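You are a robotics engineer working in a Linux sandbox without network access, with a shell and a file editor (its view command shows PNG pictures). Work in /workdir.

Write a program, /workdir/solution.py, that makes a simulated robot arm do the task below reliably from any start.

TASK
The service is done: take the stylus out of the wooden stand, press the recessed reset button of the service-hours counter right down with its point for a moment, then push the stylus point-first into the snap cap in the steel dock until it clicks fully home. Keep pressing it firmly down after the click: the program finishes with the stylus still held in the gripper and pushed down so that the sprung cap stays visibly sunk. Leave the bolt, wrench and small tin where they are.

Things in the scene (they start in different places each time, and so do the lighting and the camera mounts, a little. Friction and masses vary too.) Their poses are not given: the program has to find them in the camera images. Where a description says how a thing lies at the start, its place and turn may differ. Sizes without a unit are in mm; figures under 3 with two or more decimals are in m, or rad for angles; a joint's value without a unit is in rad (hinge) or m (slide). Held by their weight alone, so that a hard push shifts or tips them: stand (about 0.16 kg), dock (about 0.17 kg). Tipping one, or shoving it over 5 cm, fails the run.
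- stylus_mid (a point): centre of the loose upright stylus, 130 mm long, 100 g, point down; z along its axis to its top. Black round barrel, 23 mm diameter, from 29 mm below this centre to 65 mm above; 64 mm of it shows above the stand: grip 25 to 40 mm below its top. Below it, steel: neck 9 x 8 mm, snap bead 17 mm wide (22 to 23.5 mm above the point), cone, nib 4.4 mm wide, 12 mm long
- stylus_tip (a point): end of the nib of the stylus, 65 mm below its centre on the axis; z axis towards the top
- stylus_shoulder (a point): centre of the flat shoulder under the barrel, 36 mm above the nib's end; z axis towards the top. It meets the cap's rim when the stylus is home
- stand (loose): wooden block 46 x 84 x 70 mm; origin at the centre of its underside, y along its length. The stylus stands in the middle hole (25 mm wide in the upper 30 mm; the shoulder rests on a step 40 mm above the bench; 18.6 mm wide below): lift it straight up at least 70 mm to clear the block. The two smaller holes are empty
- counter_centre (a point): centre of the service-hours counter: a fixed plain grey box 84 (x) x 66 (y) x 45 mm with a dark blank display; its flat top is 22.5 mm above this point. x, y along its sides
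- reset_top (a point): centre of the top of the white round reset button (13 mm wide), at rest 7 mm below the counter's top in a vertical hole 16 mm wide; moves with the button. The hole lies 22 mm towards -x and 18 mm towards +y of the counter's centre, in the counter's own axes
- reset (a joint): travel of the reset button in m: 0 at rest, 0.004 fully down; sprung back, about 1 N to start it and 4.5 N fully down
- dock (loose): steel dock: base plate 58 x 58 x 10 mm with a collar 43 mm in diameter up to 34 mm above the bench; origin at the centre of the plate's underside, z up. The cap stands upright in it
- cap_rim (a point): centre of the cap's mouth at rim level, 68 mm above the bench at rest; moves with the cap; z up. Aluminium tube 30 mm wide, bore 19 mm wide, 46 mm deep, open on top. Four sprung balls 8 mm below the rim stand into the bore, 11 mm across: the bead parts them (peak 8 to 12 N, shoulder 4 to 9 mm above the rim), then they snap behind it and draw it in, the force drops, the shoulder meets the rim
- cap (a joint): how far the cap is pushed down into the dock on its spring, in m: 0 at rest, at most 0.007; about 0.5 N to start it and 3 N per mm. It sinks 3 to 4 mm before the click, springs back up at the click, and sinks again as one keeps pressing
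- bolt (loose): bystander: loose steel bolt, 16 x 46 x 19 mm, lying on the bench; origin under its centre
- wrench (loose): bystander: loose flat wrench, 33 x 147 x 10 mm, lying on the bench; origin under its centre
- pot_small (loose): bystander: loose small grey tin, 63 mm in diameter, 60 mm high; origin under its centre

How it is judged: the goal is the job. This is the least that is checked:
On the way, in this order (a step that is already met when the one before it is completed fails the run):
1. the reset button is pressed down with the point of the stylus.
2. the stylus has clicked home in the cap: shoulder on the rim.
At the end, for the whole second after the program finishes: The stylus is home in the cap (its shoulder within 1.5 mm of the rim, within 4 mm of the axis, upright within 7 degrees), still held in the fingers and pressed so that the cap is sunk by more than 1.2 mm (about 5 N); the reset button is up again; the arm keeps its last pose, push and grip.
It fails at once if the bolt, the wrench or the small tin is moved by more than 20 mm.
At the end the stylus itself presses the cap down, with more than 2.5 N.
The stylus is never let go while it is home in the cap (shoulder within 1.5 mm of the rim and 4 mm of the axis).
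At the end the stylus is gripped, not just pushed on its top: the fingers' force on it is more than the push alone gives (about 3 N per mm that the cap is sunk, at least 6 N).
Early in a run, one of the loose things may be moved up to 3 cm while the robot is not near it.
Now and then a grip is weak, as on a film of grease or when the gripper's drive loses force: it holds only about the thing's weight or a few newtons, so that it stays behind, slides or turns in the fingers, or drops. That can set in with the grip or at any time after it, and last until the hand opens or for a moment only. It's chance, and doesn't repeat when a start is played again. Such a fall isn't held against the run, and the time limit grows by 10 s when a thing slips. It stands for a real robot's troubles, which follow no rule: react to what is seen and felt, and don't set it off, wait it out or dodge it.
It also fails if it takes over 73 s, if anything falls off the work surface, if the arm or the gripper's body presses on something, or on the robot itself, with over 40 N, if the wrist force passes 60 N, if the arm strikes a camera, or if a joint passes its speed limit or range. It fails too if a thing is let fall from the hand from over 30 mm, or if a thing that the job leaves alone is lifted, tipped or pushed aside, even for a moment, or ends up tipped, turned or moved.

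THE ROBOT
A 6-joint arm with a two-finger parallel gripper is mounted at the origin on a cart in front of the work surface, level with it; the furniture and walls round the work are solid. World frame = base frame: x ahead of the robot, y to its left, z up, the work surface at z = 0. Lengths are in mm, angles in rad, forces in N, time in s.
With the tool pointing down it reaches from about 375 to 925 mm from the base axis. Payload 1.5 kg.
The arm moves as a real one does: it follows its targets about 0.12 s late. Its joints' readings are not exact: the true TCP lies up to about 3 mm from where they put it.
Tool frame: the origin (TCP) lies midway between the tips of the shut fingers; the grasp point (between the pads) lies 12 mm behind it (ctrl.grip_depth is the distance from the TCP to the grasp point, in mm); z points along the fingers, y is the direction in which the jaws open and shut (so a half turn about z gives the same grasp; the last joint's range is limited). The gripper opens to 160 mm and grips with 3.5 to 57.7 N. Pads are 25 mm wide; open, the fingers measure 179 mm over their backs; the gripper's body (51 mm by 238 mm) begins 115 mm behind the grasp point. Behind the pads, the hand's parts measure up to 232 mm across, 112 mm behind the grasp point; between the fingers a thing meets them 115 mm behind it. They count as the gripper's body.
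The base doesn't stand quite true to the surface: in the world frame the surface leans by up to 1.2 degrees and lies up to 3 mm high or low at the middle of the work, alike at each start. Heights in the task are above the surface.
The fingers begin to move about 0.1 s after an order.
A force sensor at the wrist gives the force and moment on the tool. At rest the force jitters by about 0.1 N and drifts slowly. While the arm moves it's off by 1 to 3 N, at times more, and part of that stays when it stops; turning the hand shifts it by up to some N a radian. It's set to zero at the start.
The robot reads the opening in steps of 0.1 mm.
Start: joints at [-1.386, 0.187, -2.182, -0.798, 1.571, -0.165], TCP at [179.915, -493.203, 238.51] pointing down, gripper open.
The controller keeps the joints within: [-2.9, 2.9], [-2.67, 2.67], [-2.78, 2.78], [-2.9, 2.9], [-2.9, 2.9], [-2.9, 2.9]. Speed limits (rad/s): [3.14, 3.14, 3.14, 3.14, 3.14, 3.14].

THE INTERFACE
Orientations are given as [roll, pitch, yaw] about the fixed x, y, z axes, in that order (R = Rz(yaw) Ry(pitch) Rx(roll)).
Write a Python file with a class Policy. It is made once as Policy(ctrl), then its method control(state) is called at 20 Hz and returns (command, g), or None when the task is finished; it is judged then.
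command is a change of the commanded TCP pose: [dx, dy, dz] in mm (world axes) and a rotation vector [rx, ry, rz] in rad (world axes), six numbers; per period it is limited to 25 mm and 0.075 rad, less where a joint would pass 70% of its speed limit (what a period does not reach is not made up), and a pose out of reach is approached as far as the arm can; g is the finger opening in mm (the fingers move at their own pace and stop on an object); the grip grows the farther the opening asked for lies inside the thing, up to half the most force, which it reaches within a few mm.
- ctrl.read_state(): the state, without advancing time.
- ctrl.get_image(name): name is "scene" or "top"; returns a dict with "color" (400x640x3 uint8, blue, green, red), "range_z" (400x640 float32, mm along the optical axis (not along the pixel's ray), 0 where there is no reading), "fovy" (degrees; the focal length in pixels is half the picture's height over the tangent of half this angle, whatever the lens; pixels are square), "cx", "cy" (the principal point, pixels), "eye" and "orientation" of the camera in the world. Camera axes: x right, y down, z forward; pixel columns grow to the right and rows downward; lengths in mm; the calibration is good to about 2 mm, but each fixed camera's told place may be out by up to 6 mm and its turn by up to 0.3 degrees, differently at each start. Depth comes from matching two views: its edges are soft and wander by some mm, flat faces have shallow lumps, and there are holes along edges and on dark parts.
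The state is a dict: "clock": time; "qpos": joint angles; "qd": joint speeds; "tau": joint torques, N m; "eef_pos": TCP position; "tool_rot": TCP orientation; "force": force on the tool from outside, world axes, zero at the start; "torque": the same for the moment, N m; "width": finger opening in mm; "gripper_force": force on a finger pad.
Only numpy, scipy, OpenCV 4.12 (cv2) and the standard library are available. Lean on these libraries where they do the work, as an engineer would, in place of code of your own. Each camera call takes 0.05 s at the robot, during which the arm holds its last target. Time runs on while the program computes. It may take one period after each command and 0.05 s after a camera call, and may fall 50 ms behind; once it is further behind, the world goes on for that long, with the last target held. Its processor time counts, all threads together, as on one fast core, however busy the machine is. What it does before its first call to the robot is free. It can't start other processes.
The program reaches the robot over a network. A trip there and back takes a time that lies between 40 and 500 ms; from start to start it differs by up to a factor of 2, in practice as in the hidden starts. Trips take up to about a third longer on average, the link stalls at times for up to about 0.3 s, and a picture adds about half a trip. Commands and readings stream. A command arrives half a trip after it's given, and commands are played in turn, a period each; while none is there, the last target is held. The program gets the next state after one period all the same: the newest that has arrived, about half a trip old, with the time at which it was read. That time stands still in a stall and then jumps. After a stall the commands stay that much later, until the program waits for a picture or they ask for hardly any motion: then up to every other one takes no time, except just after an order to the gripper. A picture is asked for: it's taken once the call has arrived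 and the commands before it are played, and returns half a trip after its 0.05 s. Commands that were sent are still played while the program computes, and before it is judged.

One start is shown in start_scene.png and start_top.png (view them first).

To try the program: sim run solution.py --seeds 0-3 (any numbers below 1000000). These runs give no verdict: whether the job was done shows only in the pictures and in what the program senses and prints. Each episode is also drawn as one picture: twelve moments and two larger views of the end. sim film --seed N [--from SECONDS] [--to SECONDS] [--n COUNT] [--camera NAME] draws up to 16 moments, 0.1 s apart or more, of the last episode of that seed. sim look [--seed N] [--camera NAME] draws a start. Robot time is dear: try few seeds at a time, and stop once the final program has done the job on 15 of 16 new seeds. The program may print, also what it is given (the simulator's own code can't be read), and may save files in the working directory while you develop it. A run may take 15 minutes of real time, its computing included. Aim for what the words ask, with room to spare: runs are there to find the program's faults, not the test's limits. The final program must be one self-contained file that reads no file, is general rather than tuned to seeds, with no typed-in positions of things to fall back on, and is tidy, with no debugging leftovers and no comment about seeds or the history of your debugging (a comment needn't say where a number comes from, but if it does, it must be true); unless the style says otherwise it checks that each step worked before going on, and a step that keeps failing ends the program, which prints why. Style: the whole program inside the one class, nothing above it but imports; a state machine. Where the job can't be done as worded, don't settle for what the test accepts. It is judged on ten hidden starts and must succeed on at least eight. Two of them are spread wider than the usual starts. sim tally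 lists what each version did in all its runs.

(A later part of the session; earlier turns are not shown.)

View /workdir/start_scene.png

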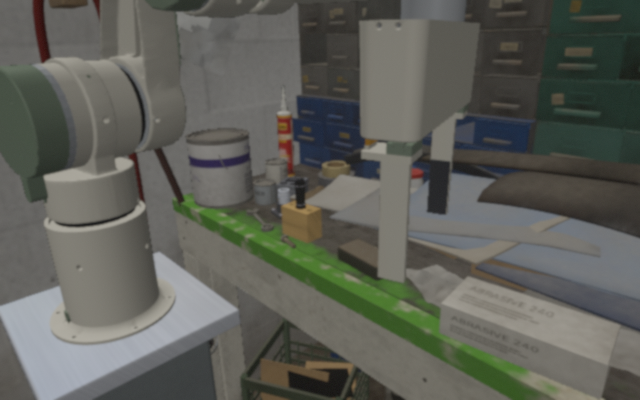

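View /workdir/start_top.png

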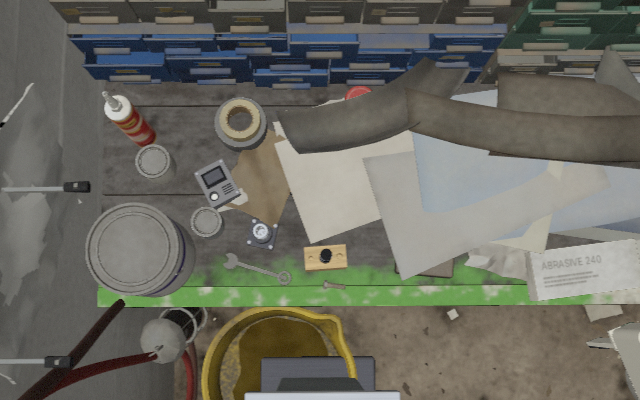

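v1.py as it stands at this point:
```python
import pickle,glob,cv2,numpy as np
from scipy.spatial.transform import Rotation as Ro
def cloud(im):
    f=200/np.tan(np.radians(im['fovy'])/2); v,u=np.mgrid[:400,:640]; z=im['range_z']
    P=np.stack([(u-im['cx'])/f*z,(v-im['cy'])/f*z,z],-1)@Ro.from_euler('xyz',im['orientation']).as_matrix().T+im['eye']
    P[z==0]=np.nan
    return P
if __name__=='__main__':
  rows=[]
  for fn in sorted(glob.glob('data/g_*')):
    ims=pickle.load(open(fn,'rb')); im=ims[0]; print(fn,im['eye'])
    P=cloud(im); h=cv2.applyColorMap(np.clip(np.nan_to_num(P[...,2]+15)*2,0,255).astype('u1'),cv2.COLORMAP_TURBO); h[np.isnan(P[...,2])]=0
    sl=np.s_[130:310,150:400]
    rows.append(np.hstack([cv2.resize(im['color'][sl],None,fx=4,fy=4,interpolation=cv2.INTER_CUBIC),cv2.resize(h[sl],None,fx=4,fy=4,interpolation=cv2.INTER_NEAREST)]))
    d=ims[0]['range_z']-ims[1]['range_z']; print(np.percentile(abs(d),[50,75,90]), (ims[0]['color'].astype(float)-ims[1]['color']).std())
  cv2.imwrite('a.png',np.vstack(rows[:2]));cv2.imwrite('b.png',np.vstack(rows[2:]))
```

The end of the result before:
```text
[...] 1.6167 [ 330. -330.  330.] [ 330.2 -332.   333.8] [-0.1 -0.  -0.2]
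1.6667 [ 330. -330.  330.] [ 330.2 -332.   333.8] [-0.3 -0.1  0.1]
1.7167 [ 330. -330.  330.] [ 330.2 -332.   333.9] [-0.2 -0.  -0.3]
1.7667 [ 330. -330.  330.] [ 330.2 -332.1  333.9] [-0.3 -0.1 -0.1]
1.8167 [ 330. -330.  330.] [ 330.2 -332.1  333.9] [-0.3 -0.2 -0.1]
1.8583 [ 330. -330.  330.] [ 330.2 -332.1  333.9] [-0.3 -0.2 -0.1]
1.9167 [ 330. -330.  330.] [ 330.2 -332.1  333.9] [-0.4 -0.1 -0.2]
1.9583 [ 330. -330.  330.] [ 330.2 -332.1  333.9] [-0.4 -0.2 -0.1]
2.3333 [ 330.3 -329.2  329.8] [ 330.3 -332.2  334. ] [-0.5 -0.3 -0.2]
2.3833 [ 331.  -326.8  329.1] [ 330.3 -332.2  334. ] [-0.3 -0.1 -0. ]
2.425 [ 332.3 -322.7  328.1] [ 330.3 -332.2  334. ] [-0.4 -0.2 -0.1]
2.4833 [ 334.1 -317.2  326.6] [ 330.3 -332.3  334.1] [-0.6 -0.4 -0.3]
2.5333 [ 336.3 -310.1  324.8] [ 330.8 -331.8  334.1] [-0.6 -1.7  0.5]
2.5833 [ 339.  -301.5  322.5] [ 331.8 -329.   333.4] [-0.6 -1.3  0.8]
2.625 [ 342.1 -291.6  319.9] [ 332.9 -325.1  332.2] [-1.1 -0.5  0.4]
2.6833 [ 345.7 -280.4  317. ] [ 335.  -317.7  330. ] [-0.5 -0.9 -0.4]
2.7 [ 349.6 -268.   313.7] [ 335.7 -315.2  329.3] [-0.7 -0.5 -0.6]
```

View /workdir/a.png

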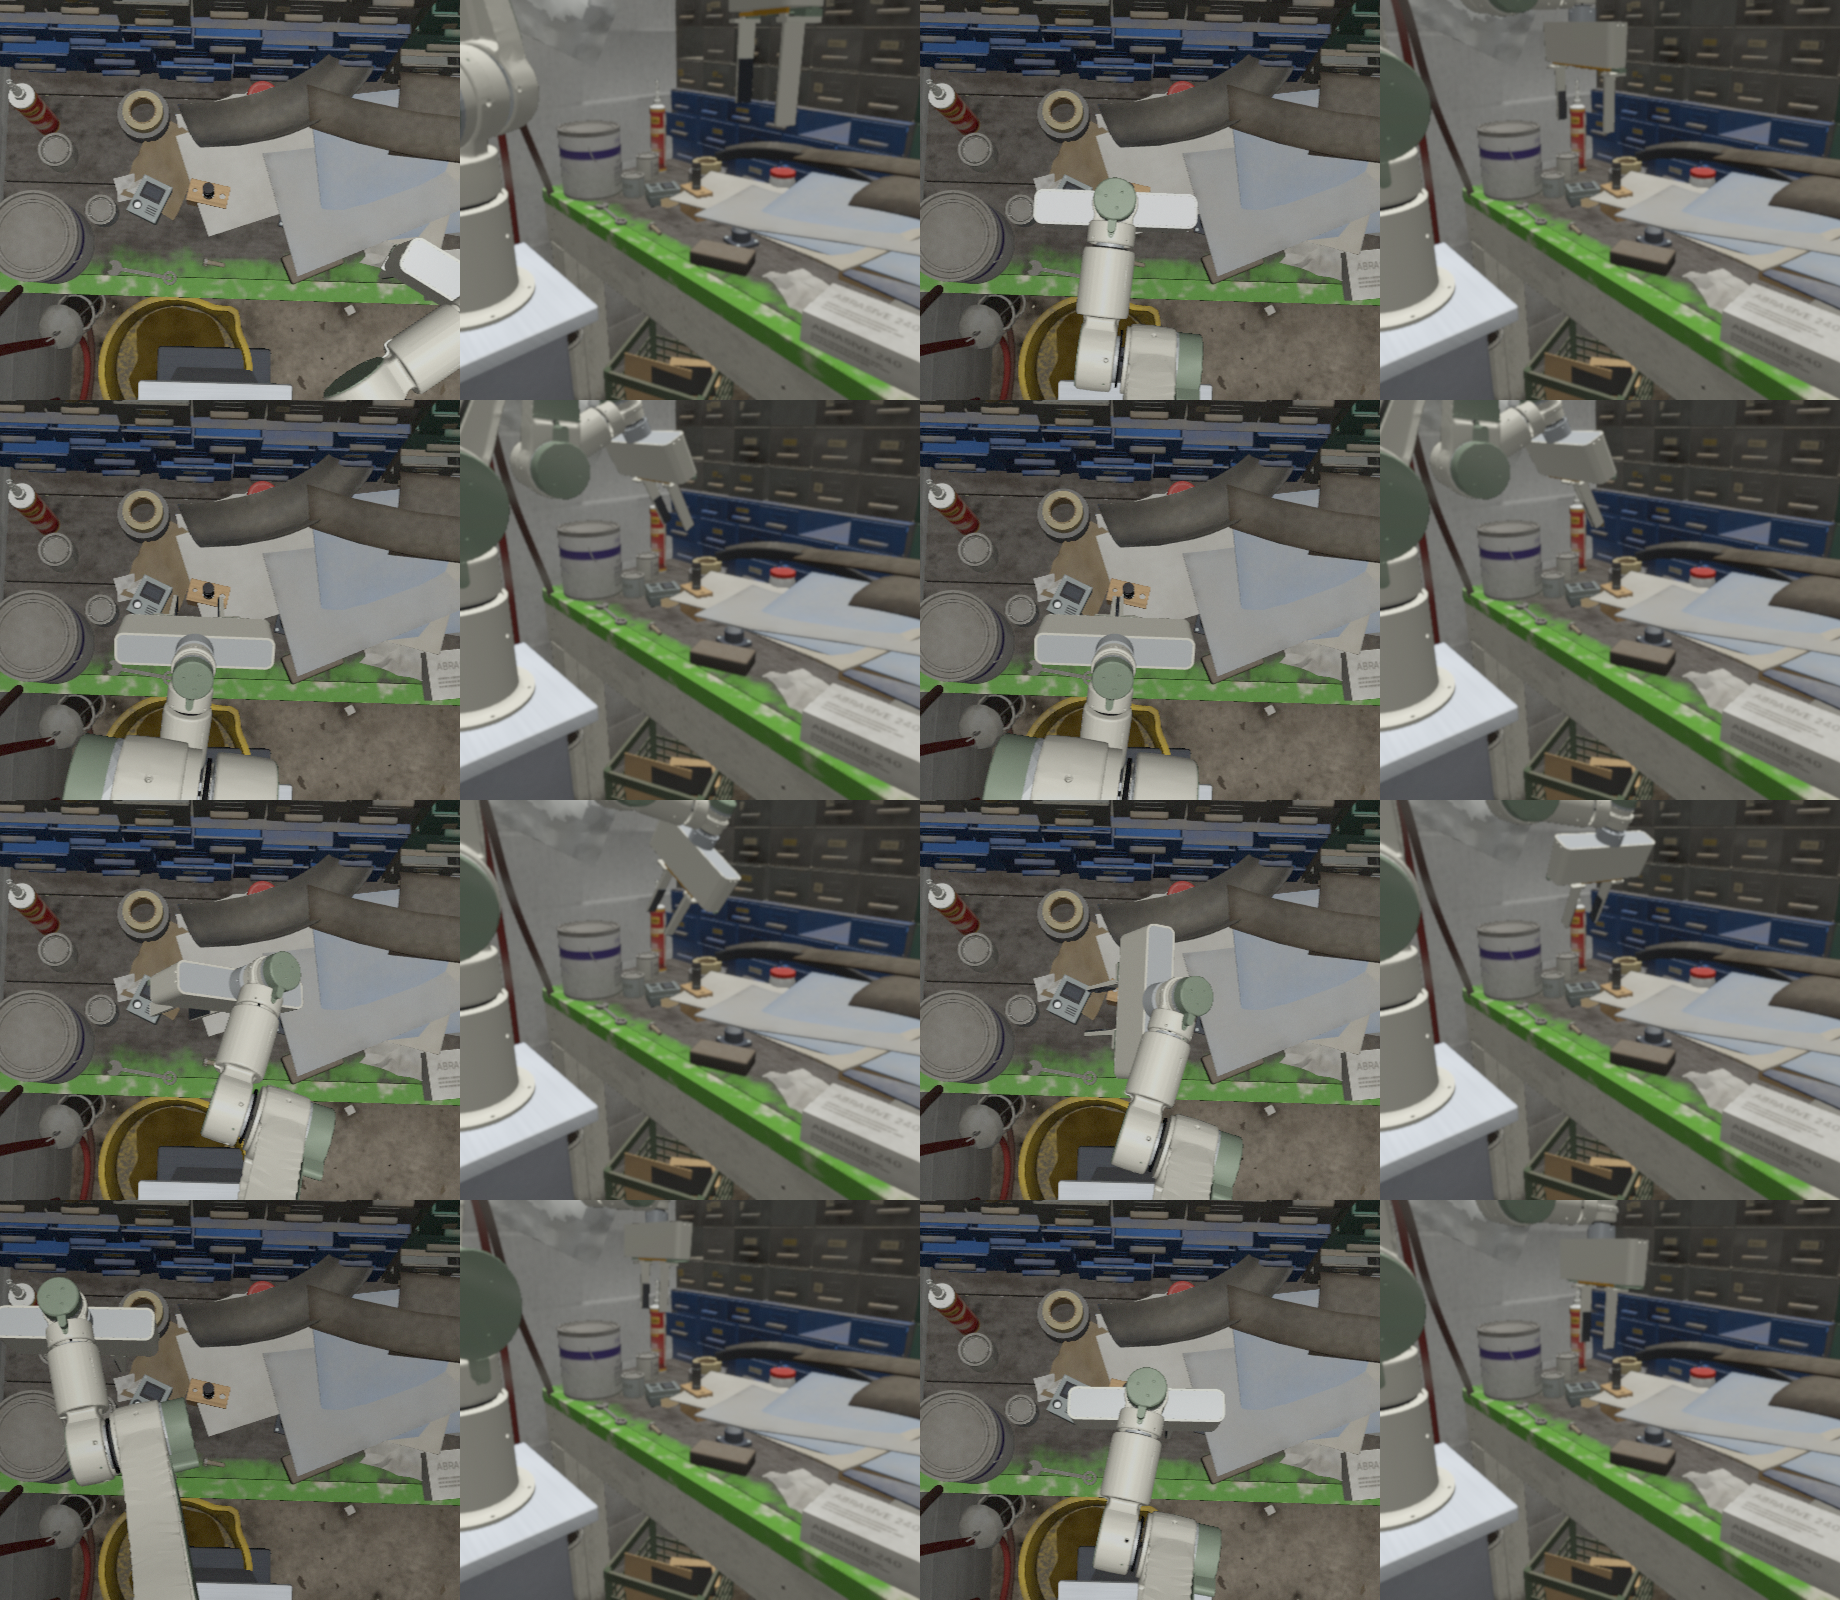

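```bash
cd /workdir; cat >> v1.py <<'E'
def proj(im,P):
    f=200/np.tan(np.radians(im['fovy'])/2); c=(P-im['eye'])@Ro.from_euler('xyz',im['orientation']).as_matrix()
    return (c[...,0]/c[...,2]*f+im['cx']).astype('f4'),(c[...,1]/c[...,2]*f+im['cy']).astype('f4')
def ortho(im,c,hx,hy,s,col=None):
    x,y=np.mgrid[hx:-hx:-s,hy:-hy:-s]; P=np.stack([x+c[0],y+c[1],0*x+c[2]],-1)
    return cv2.remap(im['color'] if col is None else col,*proj(im,P),cv2.INTER_CUBIC)
E
cat > v3.py <<'E'
from v1 import *
np.set_printoptions(precision=2,suppress=True,linewidth=200)
o,l=pickle.load(open('data/ex.pkl','rb'))
for i in (1,2,5,7):
    st,t,s=o[i]; R=Ro.from_euler('xyz',st['tool_rot']).as_matrix()
    Q=(cloud(t)-st['eef_pos'])@R; m=(abs(Q[...,0])<12)&(abs(Q[...,1])>60)&(abs(Q[...,1])<100)&(Q[...,2]<-150); print('top z',np.median(Q[m][:,2]))
    Q=(cloud(s)-st['eef_pos'])@R; m=(abs(Q[...,0])<50)&(abs(Q[...,1])<90)&(Q[...,2]<-145)&(Q[...,2]>-195); print('side x',np.median(Q[m][:,0]),Q[m][:,0].std())
st,t,s=o[1]
A=ortho(t,st['eef_pos']+[0,0,218],50,150,.2)
B=[cv2.resize(s['color'][10:210,220:320],None,fx=4,fy=4,interpolation=2)]
ims=pickle.load(open('data/s_0.pkl','rb')); im=ims[0]; im['color']=np.mean([i['color'] for i in ims[:3]],0).astype('u1'); P=cloud(im)
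def at(u,v,z):
    p=np.nanmean(P[v:v+1,u:u+1],(0,1)); d=p-im['eye']; return im['eye']+d*(z-im['eye'][2])/d[2]
C=np.hstack([ortho(im,at(217,181,45),62.5,62.5,.25),ortho(im,at(256,228,10),50,50,.2),ortho(im,at(323,238,134),50,50,.2)])
cv2.imwrite('a.png',np.hstack([np.vstack([A[:500,:1500],C]),np.vstack([B[0],np.zeros((200,400,3),'u1')])]))
for fn in sorted(glob.glob('data/s_*')):
    ims=pickle.load(open(fn,'rb')); out=[]
    for im in (ims[0],ims[1],ims[3]):
        P=cloud(im).reshape(-1,3); P=P[(P[:,0]>350)&(P[:,0]<720)&(P[:,1]>-300)&(P[:,1]<450)&(abs(P[:,2])<20)]
        A=np.c_[(P[:,:2]-[480,50])/100,np.ones(len(P))]; m=np.ones(len(P),bool)
        for th in (10,7,5,5,5): k=np.linalg.lstsq(A[m],P[m,2],rcond=None)[0]; m=abs(A@k-P[:,2])<th
        out.append(k)
    print(fn,*out)
E
python3 v3.py
```

View /workdir/a.png

```text
top z -221.85970394358
side x -26.978255173401756 4.747240129279738
top z -220.45112700424636
side x -26.593630211723784 4.284676392237118
top z -219.93783934615502
side x -26.502711826955437 1.6882114529017045
top z -220.98250373568453
side x -26.269598652562593 4.515287398193741
data/s_0.pkl [ 0.82 -2.08 -0.96] [ 0.97 -2.02 -0.74] [ 0.48 -1.13  2.41]
data/s_10.pkl [  1.37  -1.72 -10.47] [  1.06  -1.59 -10.71] [ 1.04 -1.57  6.37]
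data/s_12.pkl [ 1.64 -1.93  4.38] [ 1.71 -1.84  4.11] [ 1.01 -1.64 -3.76]
data/s_15.pkl [ 1.27 -1.83  1.01] [ 1.47 -1.86  0.89] [ 0.61 -1.72 -3.89]
data/s_18.pkl [ 1.29 -1.81 -5.71] [ 0.99 -1.71 -5.75] [ 1.05 -1.52 -2.48]
data/s_2.pkl [ 0.97 -1.6   3.89] [ 1.11 -1.59  3.91] [ 1.3  -1.15  0.69]
data/s_20.pkl [ 0.25 -2.15  4.37] [ 0.5  -2.27  4.71] [ 1.91 -1.63  3.44]
data/s_21.pkl [ 1.15 -1.46  2.51] [ 1.35 -1.48  2.88] [ 1.39 -1.25  8.59]
data/s_25.pkl [ 0.67 -2.29 -7.87] [ 0.99 -2.52 -7.42] [ 1.04 -1.39 -3.7 ]
data/s_35.pkl [ 0.93 -1.68  1.61] [ 0.83 -1.6   1.65] [ 1.31 -1.84 -0.24]
data/s_36.pkl [ 1.22 -1.82  6.04] [ 1.17 -2.07  6.35] [ 0.82 -1.4  -0.34]
data/s_38.pkl [ 1.39 -1.77 -0.5 ] [ 1.66 -1.66 -0.67] [ 1.06 -1.73 -2.95]
data/s_43.pkl [ 2.04 -2.04  0.95] [ 1.74 -1.98  0.75] [ 0.15 -1.16  7.42]
data/s_47.pkl [ 1.46 -1.73 -1.48] [ 1.55 -1.64 -1.5 ] [ 1.83 -1.53  4.24]
data/s_48.pkl [ 1.55 -2.11 -4.42] [ 1.81 -2.3  -4.31] [ 1.01 -1.58 -5.12]
data/s_51.pkl [ 0.96 -1.81 -2.67] [ 1.51 -2.08 -2.4 ] [ 0.62 -1.6  -2.83]
data/s_53.pkl [ 1.35 -1.79 -7.48] [ 1.59 -1.97 -7.27] [ 0.46 -1.24  0.94]
data/s_57.pkl [ 2.24 -2.5  -3.88] [ 2.36 -2.48 -3.45] [ 1.6  -2.1  -5.35]
```

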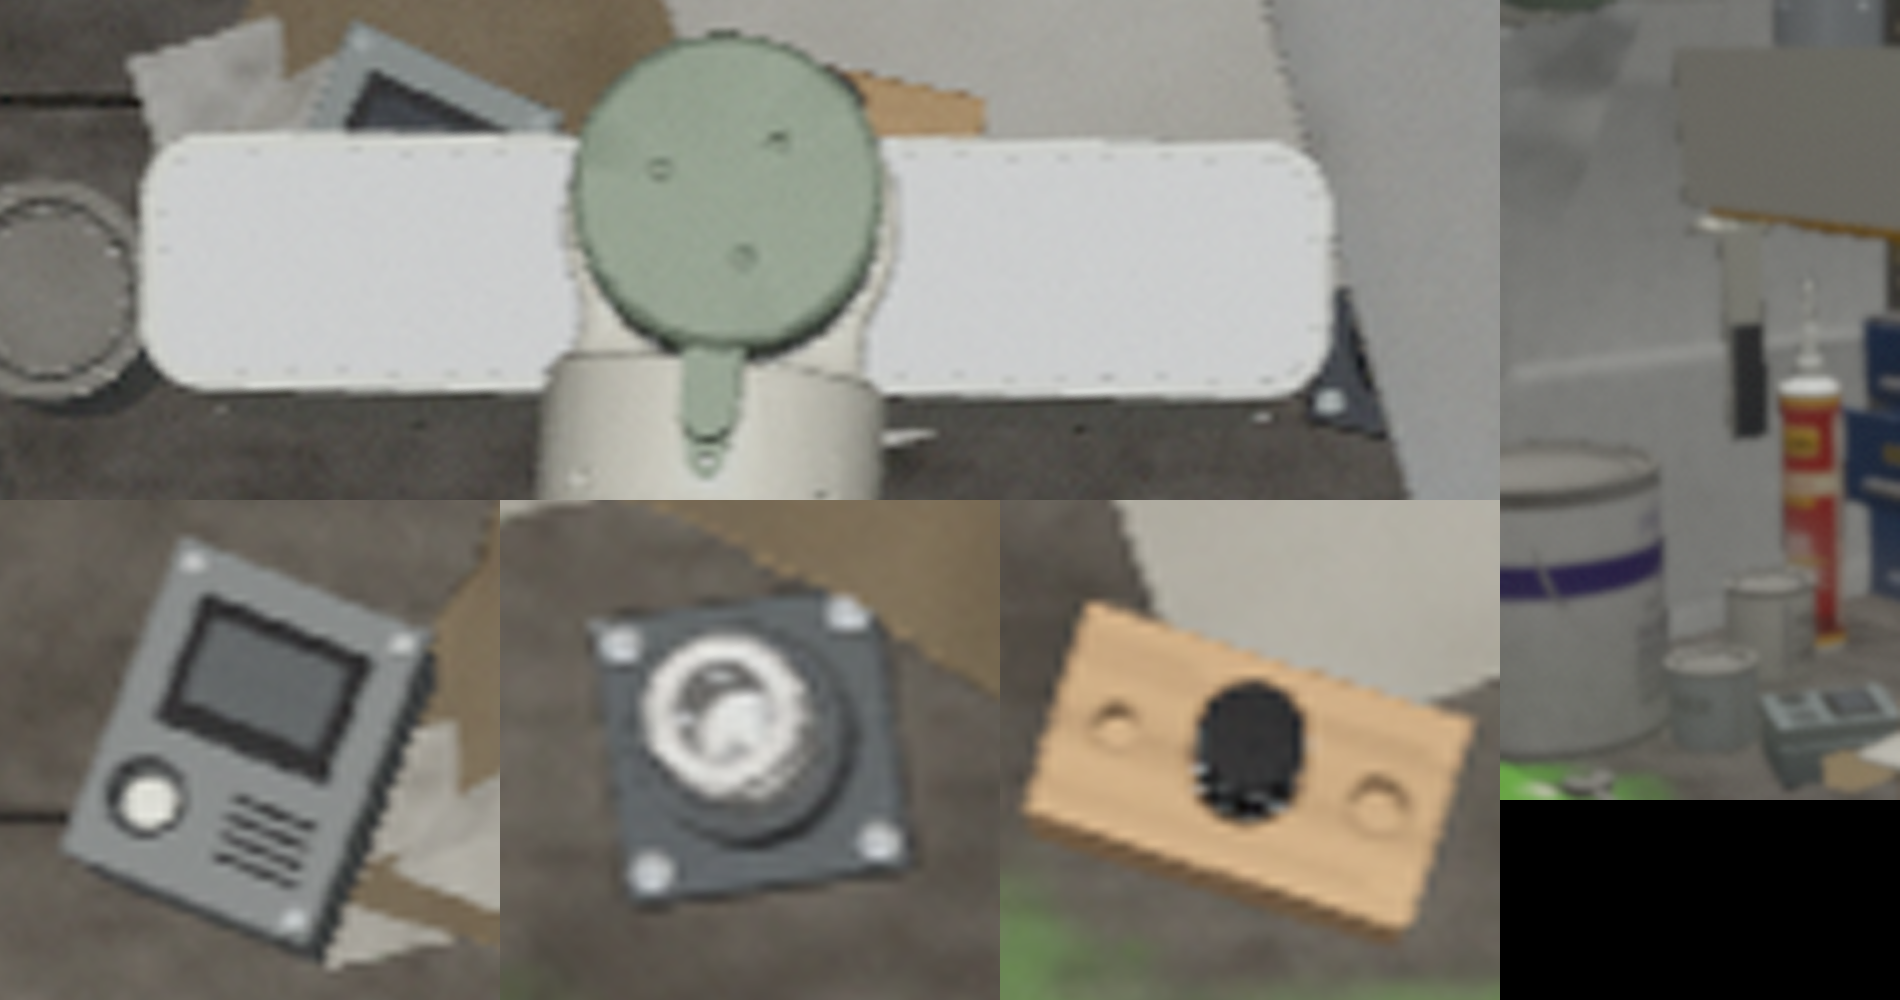

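```bash
cd /workdir; cat > head.txt <<'E'
import cv2
import numpy as np
from scipy.spatial.transform import Rotation


class Policy:
E
cat > vision.txt <<'E'
    # ------------------------------------------------------------------ cameras

    def look(self, name, frames=1):
        """Average some pictures into a view whose pose is given in the bench frame."""
        shots = [self.ctrl.get_image(name) for _ in range(frames)]
        shot = shots[0]
        colour = np.mean([s["color"] for s in shots], axis=0, dtype=np.float32)
        colour = cv2.GaussianBlur(colour, (0, 0), 0.5)
        depths = np.array([s["range_z"] for s in shots])
        depth = depths.sum(axis=0) / np.maximum((depths > 0).sum(axis=0), 1)
        return {
            "grey": cv2.cvtColor(colour, cv2.COLOR_BGR2GRAY),
            "blue": colour[..., 0].copy(),
            "depth": np.where(depth > 0, depth, np.nan).astype(np.float32),
            "focal": 0.5 * colour.shape[0] / np.tan(np.radians(shot["fovy"]) / 2),
            "centre": (shot["cx"], shot["cy"]),
            "eye": self.to_bench(shot["eye"]) + self.camera_shift[name],
            "axes": (self.lean.inv() * Rotation.from_euler("xyz", shot["orientation"])).as_matrix(),
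        }

    @staticmethod
    def sample(view, layer, points):
        """Values of an image layer at the pixels on which an (m, n, 3) array of points falls."""
        local = (points - view["eye"]) @ view["axes"]
        pixels = local[..., :2] / local[..., 2:] * view["focal"] + view["centre"]
        method = cv2.INTER_NEAREST if layer == "depth" else cv2.INTER_CUBIC
        return cv2.remap(view[layer], pixels.astype(np.float32), None, method,
                         borderMode=cv2.BORDER_REPLICATE)

    def gap(self, view, points):
        """How far the seen surface lies behind each point; negative where the point is hidden."""
        return self.sample(view, "depth", points) - (points - view["eye"]) @ view["axes"][:, 2]

    @staticmethod
    def cloud(view):
        """The view's depth readings as points."""
        rows, cols = np.nonzero(np.isfinite(view["depth"]))
        rays = np.c_[(np.c_[cols, rows] - view["centre"]) / view["focal"], np.ones(len(rows))]
        return rays * view["depth"][rows, cols, None] @ view["axes"].T + view["eye"]

    # ------------------------------------------------------------------ edge models
    # A model is an (n, 2, 3) array of point pairs; a pair's first point looks the brighter.

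    @staticmethod
    def ring(bright, dark, z, angles=np.arange(0, 360, 15)):
        """Pairs across a level circle, with the bright and the dark points at the given radii."""
        a = np.radians(angles)
        spokes = np.c_[np.cos(a), np.sin(a), np.zeros(len(a))]
        return np.stack([spokes * bright, spokes * dark], axis=1) + [0, 0, z]

    @staticmethod
    def edge(start, end, to_bright, count):
        """Pairs across a straight edge."""
        line = np.linspace(start, end, count)
        return np.stack([line + to_bright, line - to_bright], axis=1)

    @staticmethod
    def grid(xs, ys, zs=(0.0,)):
        return np.stack(np.meshgrid(xs, ys, zs, indexing="ij"), axis=-1).reshape(-1, 3)

    def around(self, place, reach, step):
        ticks = np.arange(-reach, reach + step / 2, step)
        return place + self.grid(ticks, ticks)

    @staticmethod
    def turned(model, degrees, axis="z"):
        return model @ Rotation.from_euler(axis, degrees, degrees=True).as_matrix().T

    def contrast(self, view, model, places, layer="grey", hidden=None):
        """The model's mean edge contrast at each place, compressed so that no one edge rules.

        Pairs that lie more than `hidden` mm behind the seen surface count as nothing.
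        """
        scores = []
        for chunk in np.array_split(places, len(places) // 2000 + 1):
            bright, dark = (chunk[:, None] + model[:, k] for k in (0, 1))
            step = np.arcsinh((self.sample(view, layer, bright) - self.sample(view, layer, dark)) / 6)
            if hidden is not None:
                step[self.gap(view, (bright + dark) / 2) < -hidden] = 0
            scores.append(step.mean(axis=1))
        return np.concatenate(scores)

    def best(self, view, model, places, **options):
        """The highest contrast among the places, and its place."""
        if len(places) == 0:
            return 0.0, np.zeros(3)
        scores = self.contrast(view, model, places, **options)
        return scores.max(), places[scores.argmax()]

    def refine(self, view, model, place, **options):
        _, place = self.best(view, model, self.around(place, 3, 0.75), **options)
        return self.best(view, model, self.around(place, 0.75, 0.15), **options)[1]

    def places_of_height(self, view, z, tolerance):
        """The places on the bench above which the view shows a surface at about height z."""
        (x0, x1), (y0, y1) = self.WORK_AREA
        xs = np.arange(x0, x1, 2.0)
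        places = self.grid(xs, np.arange(y0, y1, 2.0))
        gaps = self.gap(view, places.reshape(len(xs), -1, 3) + [0, 0, z])
        found = (np.abs(gaps) < tolerance).astype(np.uint8)
        return places[cv2.dilate(found, np.ones((9, 9), np.uint8)).ravel() > 0]

    # ------------------------------------------------------------------ finding things

    def bench_slope(self, view):
        """The rise of the bare bench per mm along x and y."""
        points = self.cloud(view)
        low, high = np.transpose(self.WORK_AREA)
        points = points[((points[:, :2] > low) & (points[:, :2] < high)).all(axis=1)]
        design = np.c_[points[:, :2], np.ones(len(points))]
        plane = np.zeros(3)
        for limit in (20, 10, 7, 5, 5):
            near = np.abs(design @ plane - points[:, 2]) < limit
            plane = np.linalg.lstsq(design[near], points[near, 2], rcond=None)[0]
        return plane[:2]

    def find_stylus(self, top):
        """Foot of the stylus's axis in the stand: its top is a dark disc high above all round it."""
        z = self.STAND_TIP_Z + self.LENGTH
        places = self.places_of_height(top, z, 22)
        surround = self.gap(top, places[:30000, None] + self.ring(26, 26, z)[::3, 0])
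        places = places[:30000][(surround < 12).sum(axis=1) <= 1]
        score, place = self.best(top, self.ring(16, 7, z), places)
        self.note("stylus", score, place)
        if score < 1.5:
            return None
        away = place - top["eye"]
        far_side = np.degrees(np.arctan2(away[1], away[0])) + np.arange(-100, 101, 10)
        return self.refine(top, self.ring(12.5, 9.5, z, far_side), place)

    def find_button(self, top):
        """Foot of the button's axis: a white disc in a dark ring on the counter's grey top."""
        model = np.r_[self.ring(3, 8.7, self.COUNTER_Z - 2), self.ring(12.7, 8.7, self.COUNTER_Z)]
        score, place = self.best(top, model, self.places_of_height(top, self.COUNTER_Z, 15))
        self.note("button", score, place)
        if score < 1.8:
            return None
        model = np.r_[self.ring(5, 8, self.BUTTON_Z), self.ring(11.8, 8.8, self.COUNTER_Z)]
        return self.refine(top, model, place)

    def find_rim(self, top):
        """Foot of the cap's axis from its rim, which stands out best in blue."""
        model = np.r_[self.ring(12.3, 17.5, self.RIM_Z), self.ring(12.3, 7.5, self.RIM_Z)]
        score, place = self.best(top, model, self.places_of_height(top, self.RIM_Z, 22), layer="blue")
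        self.note("rim", score, place)
        model = np.r_[self.ring(13.3, 16.7, self.RIM_Z), self.ring(11.2, 7.8, self.RIM_Z)]
        return self.refine(top, model, place, layer="blue")

    def find_hand(self, top):
        """Where the top camera sees the bright back of the gripper, less where the arm puts it."""
        hx, hy = self.BODY_HALF
        sides = [self.edge([sx * hx, sy * 60, 0], [sx * hx, sy * 105, 0], [-sx * 1.3, 0, 0], 8)
                 for sx in (-1, 1) for sy in (-1, 1)]
        ends = [self.edge([-13, sy * hy, 0], [13, sy * hy, 0], [0, -sy * 1.3, 0], 10) for sy in (-1, 1)]
        model = np.concatenate(sides + ends) @ self.hand.as_matrix().T
        expected = self.tcp + self.hand.apply([0, 0, self.BODY_BACK])
        models = [self.turned(model, a) for a in np.linspace(-1, 1, 9)]
        fits = [self.best(top, m, self.around(expected, 16, 1)) for m in models]
        k = int(np.argmax([score for score, _ in fits]))
        self.note("hand", fits[k][0], k)
        if fits[k][0] < 1.3:
            return None
        return self.refine(top, models[k], fits[k][1]) - expected
E
cat > t1.py <<'E'
import pickle,glob,time
src=open('head.txt').read()+'''
    WORK_AREA=((330,760),(-400,420)); STAND_TIP_Z=4;LENGTH=130;COUNTER_Z=45;BUTTON_Z=38;RIM_Z=68;BODY_HALF=(25.5,119);BODY_BACK=217
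    def to_bench(s,p): return s.lean.inv().apply(p-np.array([500,30,0]))+[500,30,0]
    def note(s,*a): print(a[0],round(float(a[1]),2),a[2][:2],'2nd %.2f'%s.sec[0],s.sec[1][:2],end=' | ')
'''+open('vision.txt').read()
exec(src); np.set_printoptions(precision=1,suppress=True)
class C:
    def __init__(s,ims): s.i={'top':ims[:3],'scene':ims[3:]}; s.n=0
    def get_image(s,n): s.n+=1; return s.i[n][s.n%3]
ob=Policy.best
def best(s,v,m,p,**o):
    sc=s.contrast(v,m,p,**o); far=np.linalg.norm(p-p[sc.argmax()],axis=1)>12
    if far.any(): s.sec=(sc[far].max(),p[far][sc[far].argmax()])
    return sc.max(),p[sc.argmax()]
Policy.best=best
T=[]
for fn in sorted(glob.glob('data/s_*')):
    p=Policy(); p.ctrl=C(pickle.load(open(fn,'rb'))); p.lean=Rotation.identity(); p.camera_shift={'top':0,'scene':0}
    sl=np.mean([p.bench_slope(p.look(n)) for n in('top','scene')],0); p.lean=Rotation.from_rotvec([sl[1],-sl[0],0])
    top=p.look('top',2); print(fn[5:-4],sl*100,end=' '); t=time.process_time()
    r=[(p.find_stylus(top),134,11),(p.find_button(top),38,6.5),(p.find_rim(top),68,15)]; print('%.2f'%(time.process_time()-t))
    row=[]
    for q,z,rad in r:
        g=p.around(q+[0,0,z],25,.25).reshape(201,201,3)[::-1,::-1]; a=cv2.cvtColor(np.clip(p.sample(top,'blue',g),0,255).astype('u1'),8)
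        cv2.circle(a,(100,100),int(rad*4),(0,0,255),1); row.append(a)
    T.append(cv2.putText(np.hstack(row),fn[7:-4],(5,20),0,.7,(0,255,255),2))
cv2.imwrite('a.png',np.vstack([np.hstack(T[i:i+3]) for i in range(0,18,3)]))
E
OPENBLAS_NUM_THREADS=1 python3 t1.py
```

View /workdir/a.png

```text
s_0 [ 1.1 -1.5] stylus 3.71 [452.  18.] 2nd 2.01 [634.  46.] | button 3.06 [566. 260.] 2nd 2.36 [488. 158.] | rim 2.81 [486. 156.] 2nd 1.31 [672.  86.] | 0.32
s_10 [ 1.3 -1.6] stylus 3.47 [ 500. -168.] 2nd 2.18 [628.  44.] | button 3.12 [532. 232.] 2nd 1.52 [498.  50.] | rim 2.43 [530.  32.] 2nd 1.35 [668.  88.] | 0.48
s_12 [ 1.4 -1.8] stylus 2.99 [534.  28.] 2nd 2.56 [522.  30.] | button 3.14 [514. 178.] 2nd 1.48 [482. 142.] | rim 1.3 [668.  90.] 2nd 1.09 [ 418. -284.] | 0.61
s_15 [ 1.5 -1.9] stylus 2.99 [420.  36.] 2nd 1.76 [628.  36.] | button 3.06 [520. 202.] 2nd 1.65 [ 416. -140.] | rim 1.26 [668.  88.] 2nd 1.11 [518. 200.] | 0.57
s_18 [ 1.4 -1.6] stylus 3.25 [540.  20.] 2nd 2.71 [528.  22.] | button 3.09 [482. 150.] 2nd 1.50 [662. 356.] | rim 1.58 [ 520. -106.] 2nd 1.30 [668.  90.] | 0.54
s_2 [ 1.3 -1.4] stylus 3.51 [ 466. -116.] 2nd 1.74 [636.  50.] | button 3.14 [554. 142.] 2nd 1.86 [454.   4.] | rim 1.98 [486.  22.] 2nd 1.26 [674.  88.] | 0.31
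s_20 [ 1.2 -2. ] stylus 3.43 [512.  26.] 2nd 1.60 [524.  24.] | button 2.75 [522. 174.] 2nd 1.89 [ 482. -126.] | rim 1.4 [532. 194.] 2nd 1.32 [666.  80.] | 0.32
s_21 [ 1.4 -1.3] stylus 2.77 [556.  70.] 2nd 1.76 [568.  72.] | button 2.96 [550. 262.] 2nd 1.47 [532. 206.] | rim 1.3 [674.  92.] 2nd 1.22 [ 426. -284.] | 0.38
s_25 [ 0.8 -2. ] stylus 3.39 [ 478. -164.] 2nd 1.86 [620.  42.] | button 2.96 [530. 178.] 2nd 1.38 [546. 176.] | rim 1.54 [496.  -6.] 2nd 1.33 [660.  84.] | 0.40
s_35 [ 1.  -1.8] stylus 3.15 [468.  52.] 2nd 1.51 [634.  48.] | button 3.17 [526. 136.] 2nd 1.49 [ 388. -138.] | rim 1.27 [666.  86.] 2nd 1.14 [524. 134.] | 0.32
s_36 [ 0.8 -1.7] stylus 3.11 [ 452. -134.] 2nd 1.63 [ 460. -144.] | button 3.21 [492. 112.] 2nd 1.55 [442.  10.] | rim 1.86 [470.  -8.] 2nd 1.29 [666.  82.] | 0.28
s_38 [ 1.3 -1.7] stylus 3.19 [510.  22.] 2nd 1.62 [496.  22.] | button 3.17 [540. 180.] 2nd 1.44 [664. 358.] | rim 1.25 [670.  90.] 2nd 1.17 [536. 176.] | 0.32
s_43 [ 1.  -1.5] stylus 3.12 [540. -56.] 2nd 1.91 [552. -60.] | button 3.21 [598. 266.] 2nd 1.83 [574. 112.] | rim 2.82 [570. 112.] 2nd 1.29 [594. 262.] | 0.41
s_47 [ 1.7 -1.7] stylus 3.26 [ 474. -116.] 2nd 2.01 [638.  50.] | button 3.29 [574. 176.] 2nd 1.91 [474.  46.] | rim 2.16 [504.  30.] 2nd 1.27 [672.  92.] | 0.43
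s_48 [ 1. -2.] stylus 2.96 [566.  86.] 2nd 2.26 [554.  82.] | button 3.14 [522. 208.] 2nd 1.72 [530. -20.] | rim 2.21 [526. -20.] 2nd 1.39 [672.  80.] | 0.42
s_51 [ 1.4 -1.9] stylus 3.05 [462. 172.] 2nd 2.17 [628.  46.] | button 3.27 [586. 126.] 2nd 1.68 [444.   6.] | rim 2.27 [442.   6.] 2nd 1.37 [666.  88.] | 0.40
s_53 [ 1.2 -1.7] stylus 3.1 [562.  18.] 2nd 2.68 [550.  16.] | button 3.18 [532. 232.] 2nd 1.54 [576. 184.] | rim 2.04 [ 520. -112.] 2nd 1.24 [666.  82.] | 0.32
s_57 [ 1.5 -2.2] stylus 3.25 [474.  36.] 2nd 2.12 [630.  44.] | button 3.09 [580. 240.] 2nd 1.62 [556. 200.] | rim 1.32 [668.  86.] 2nd 1.13 [ 456. -132.] | 0.34
```

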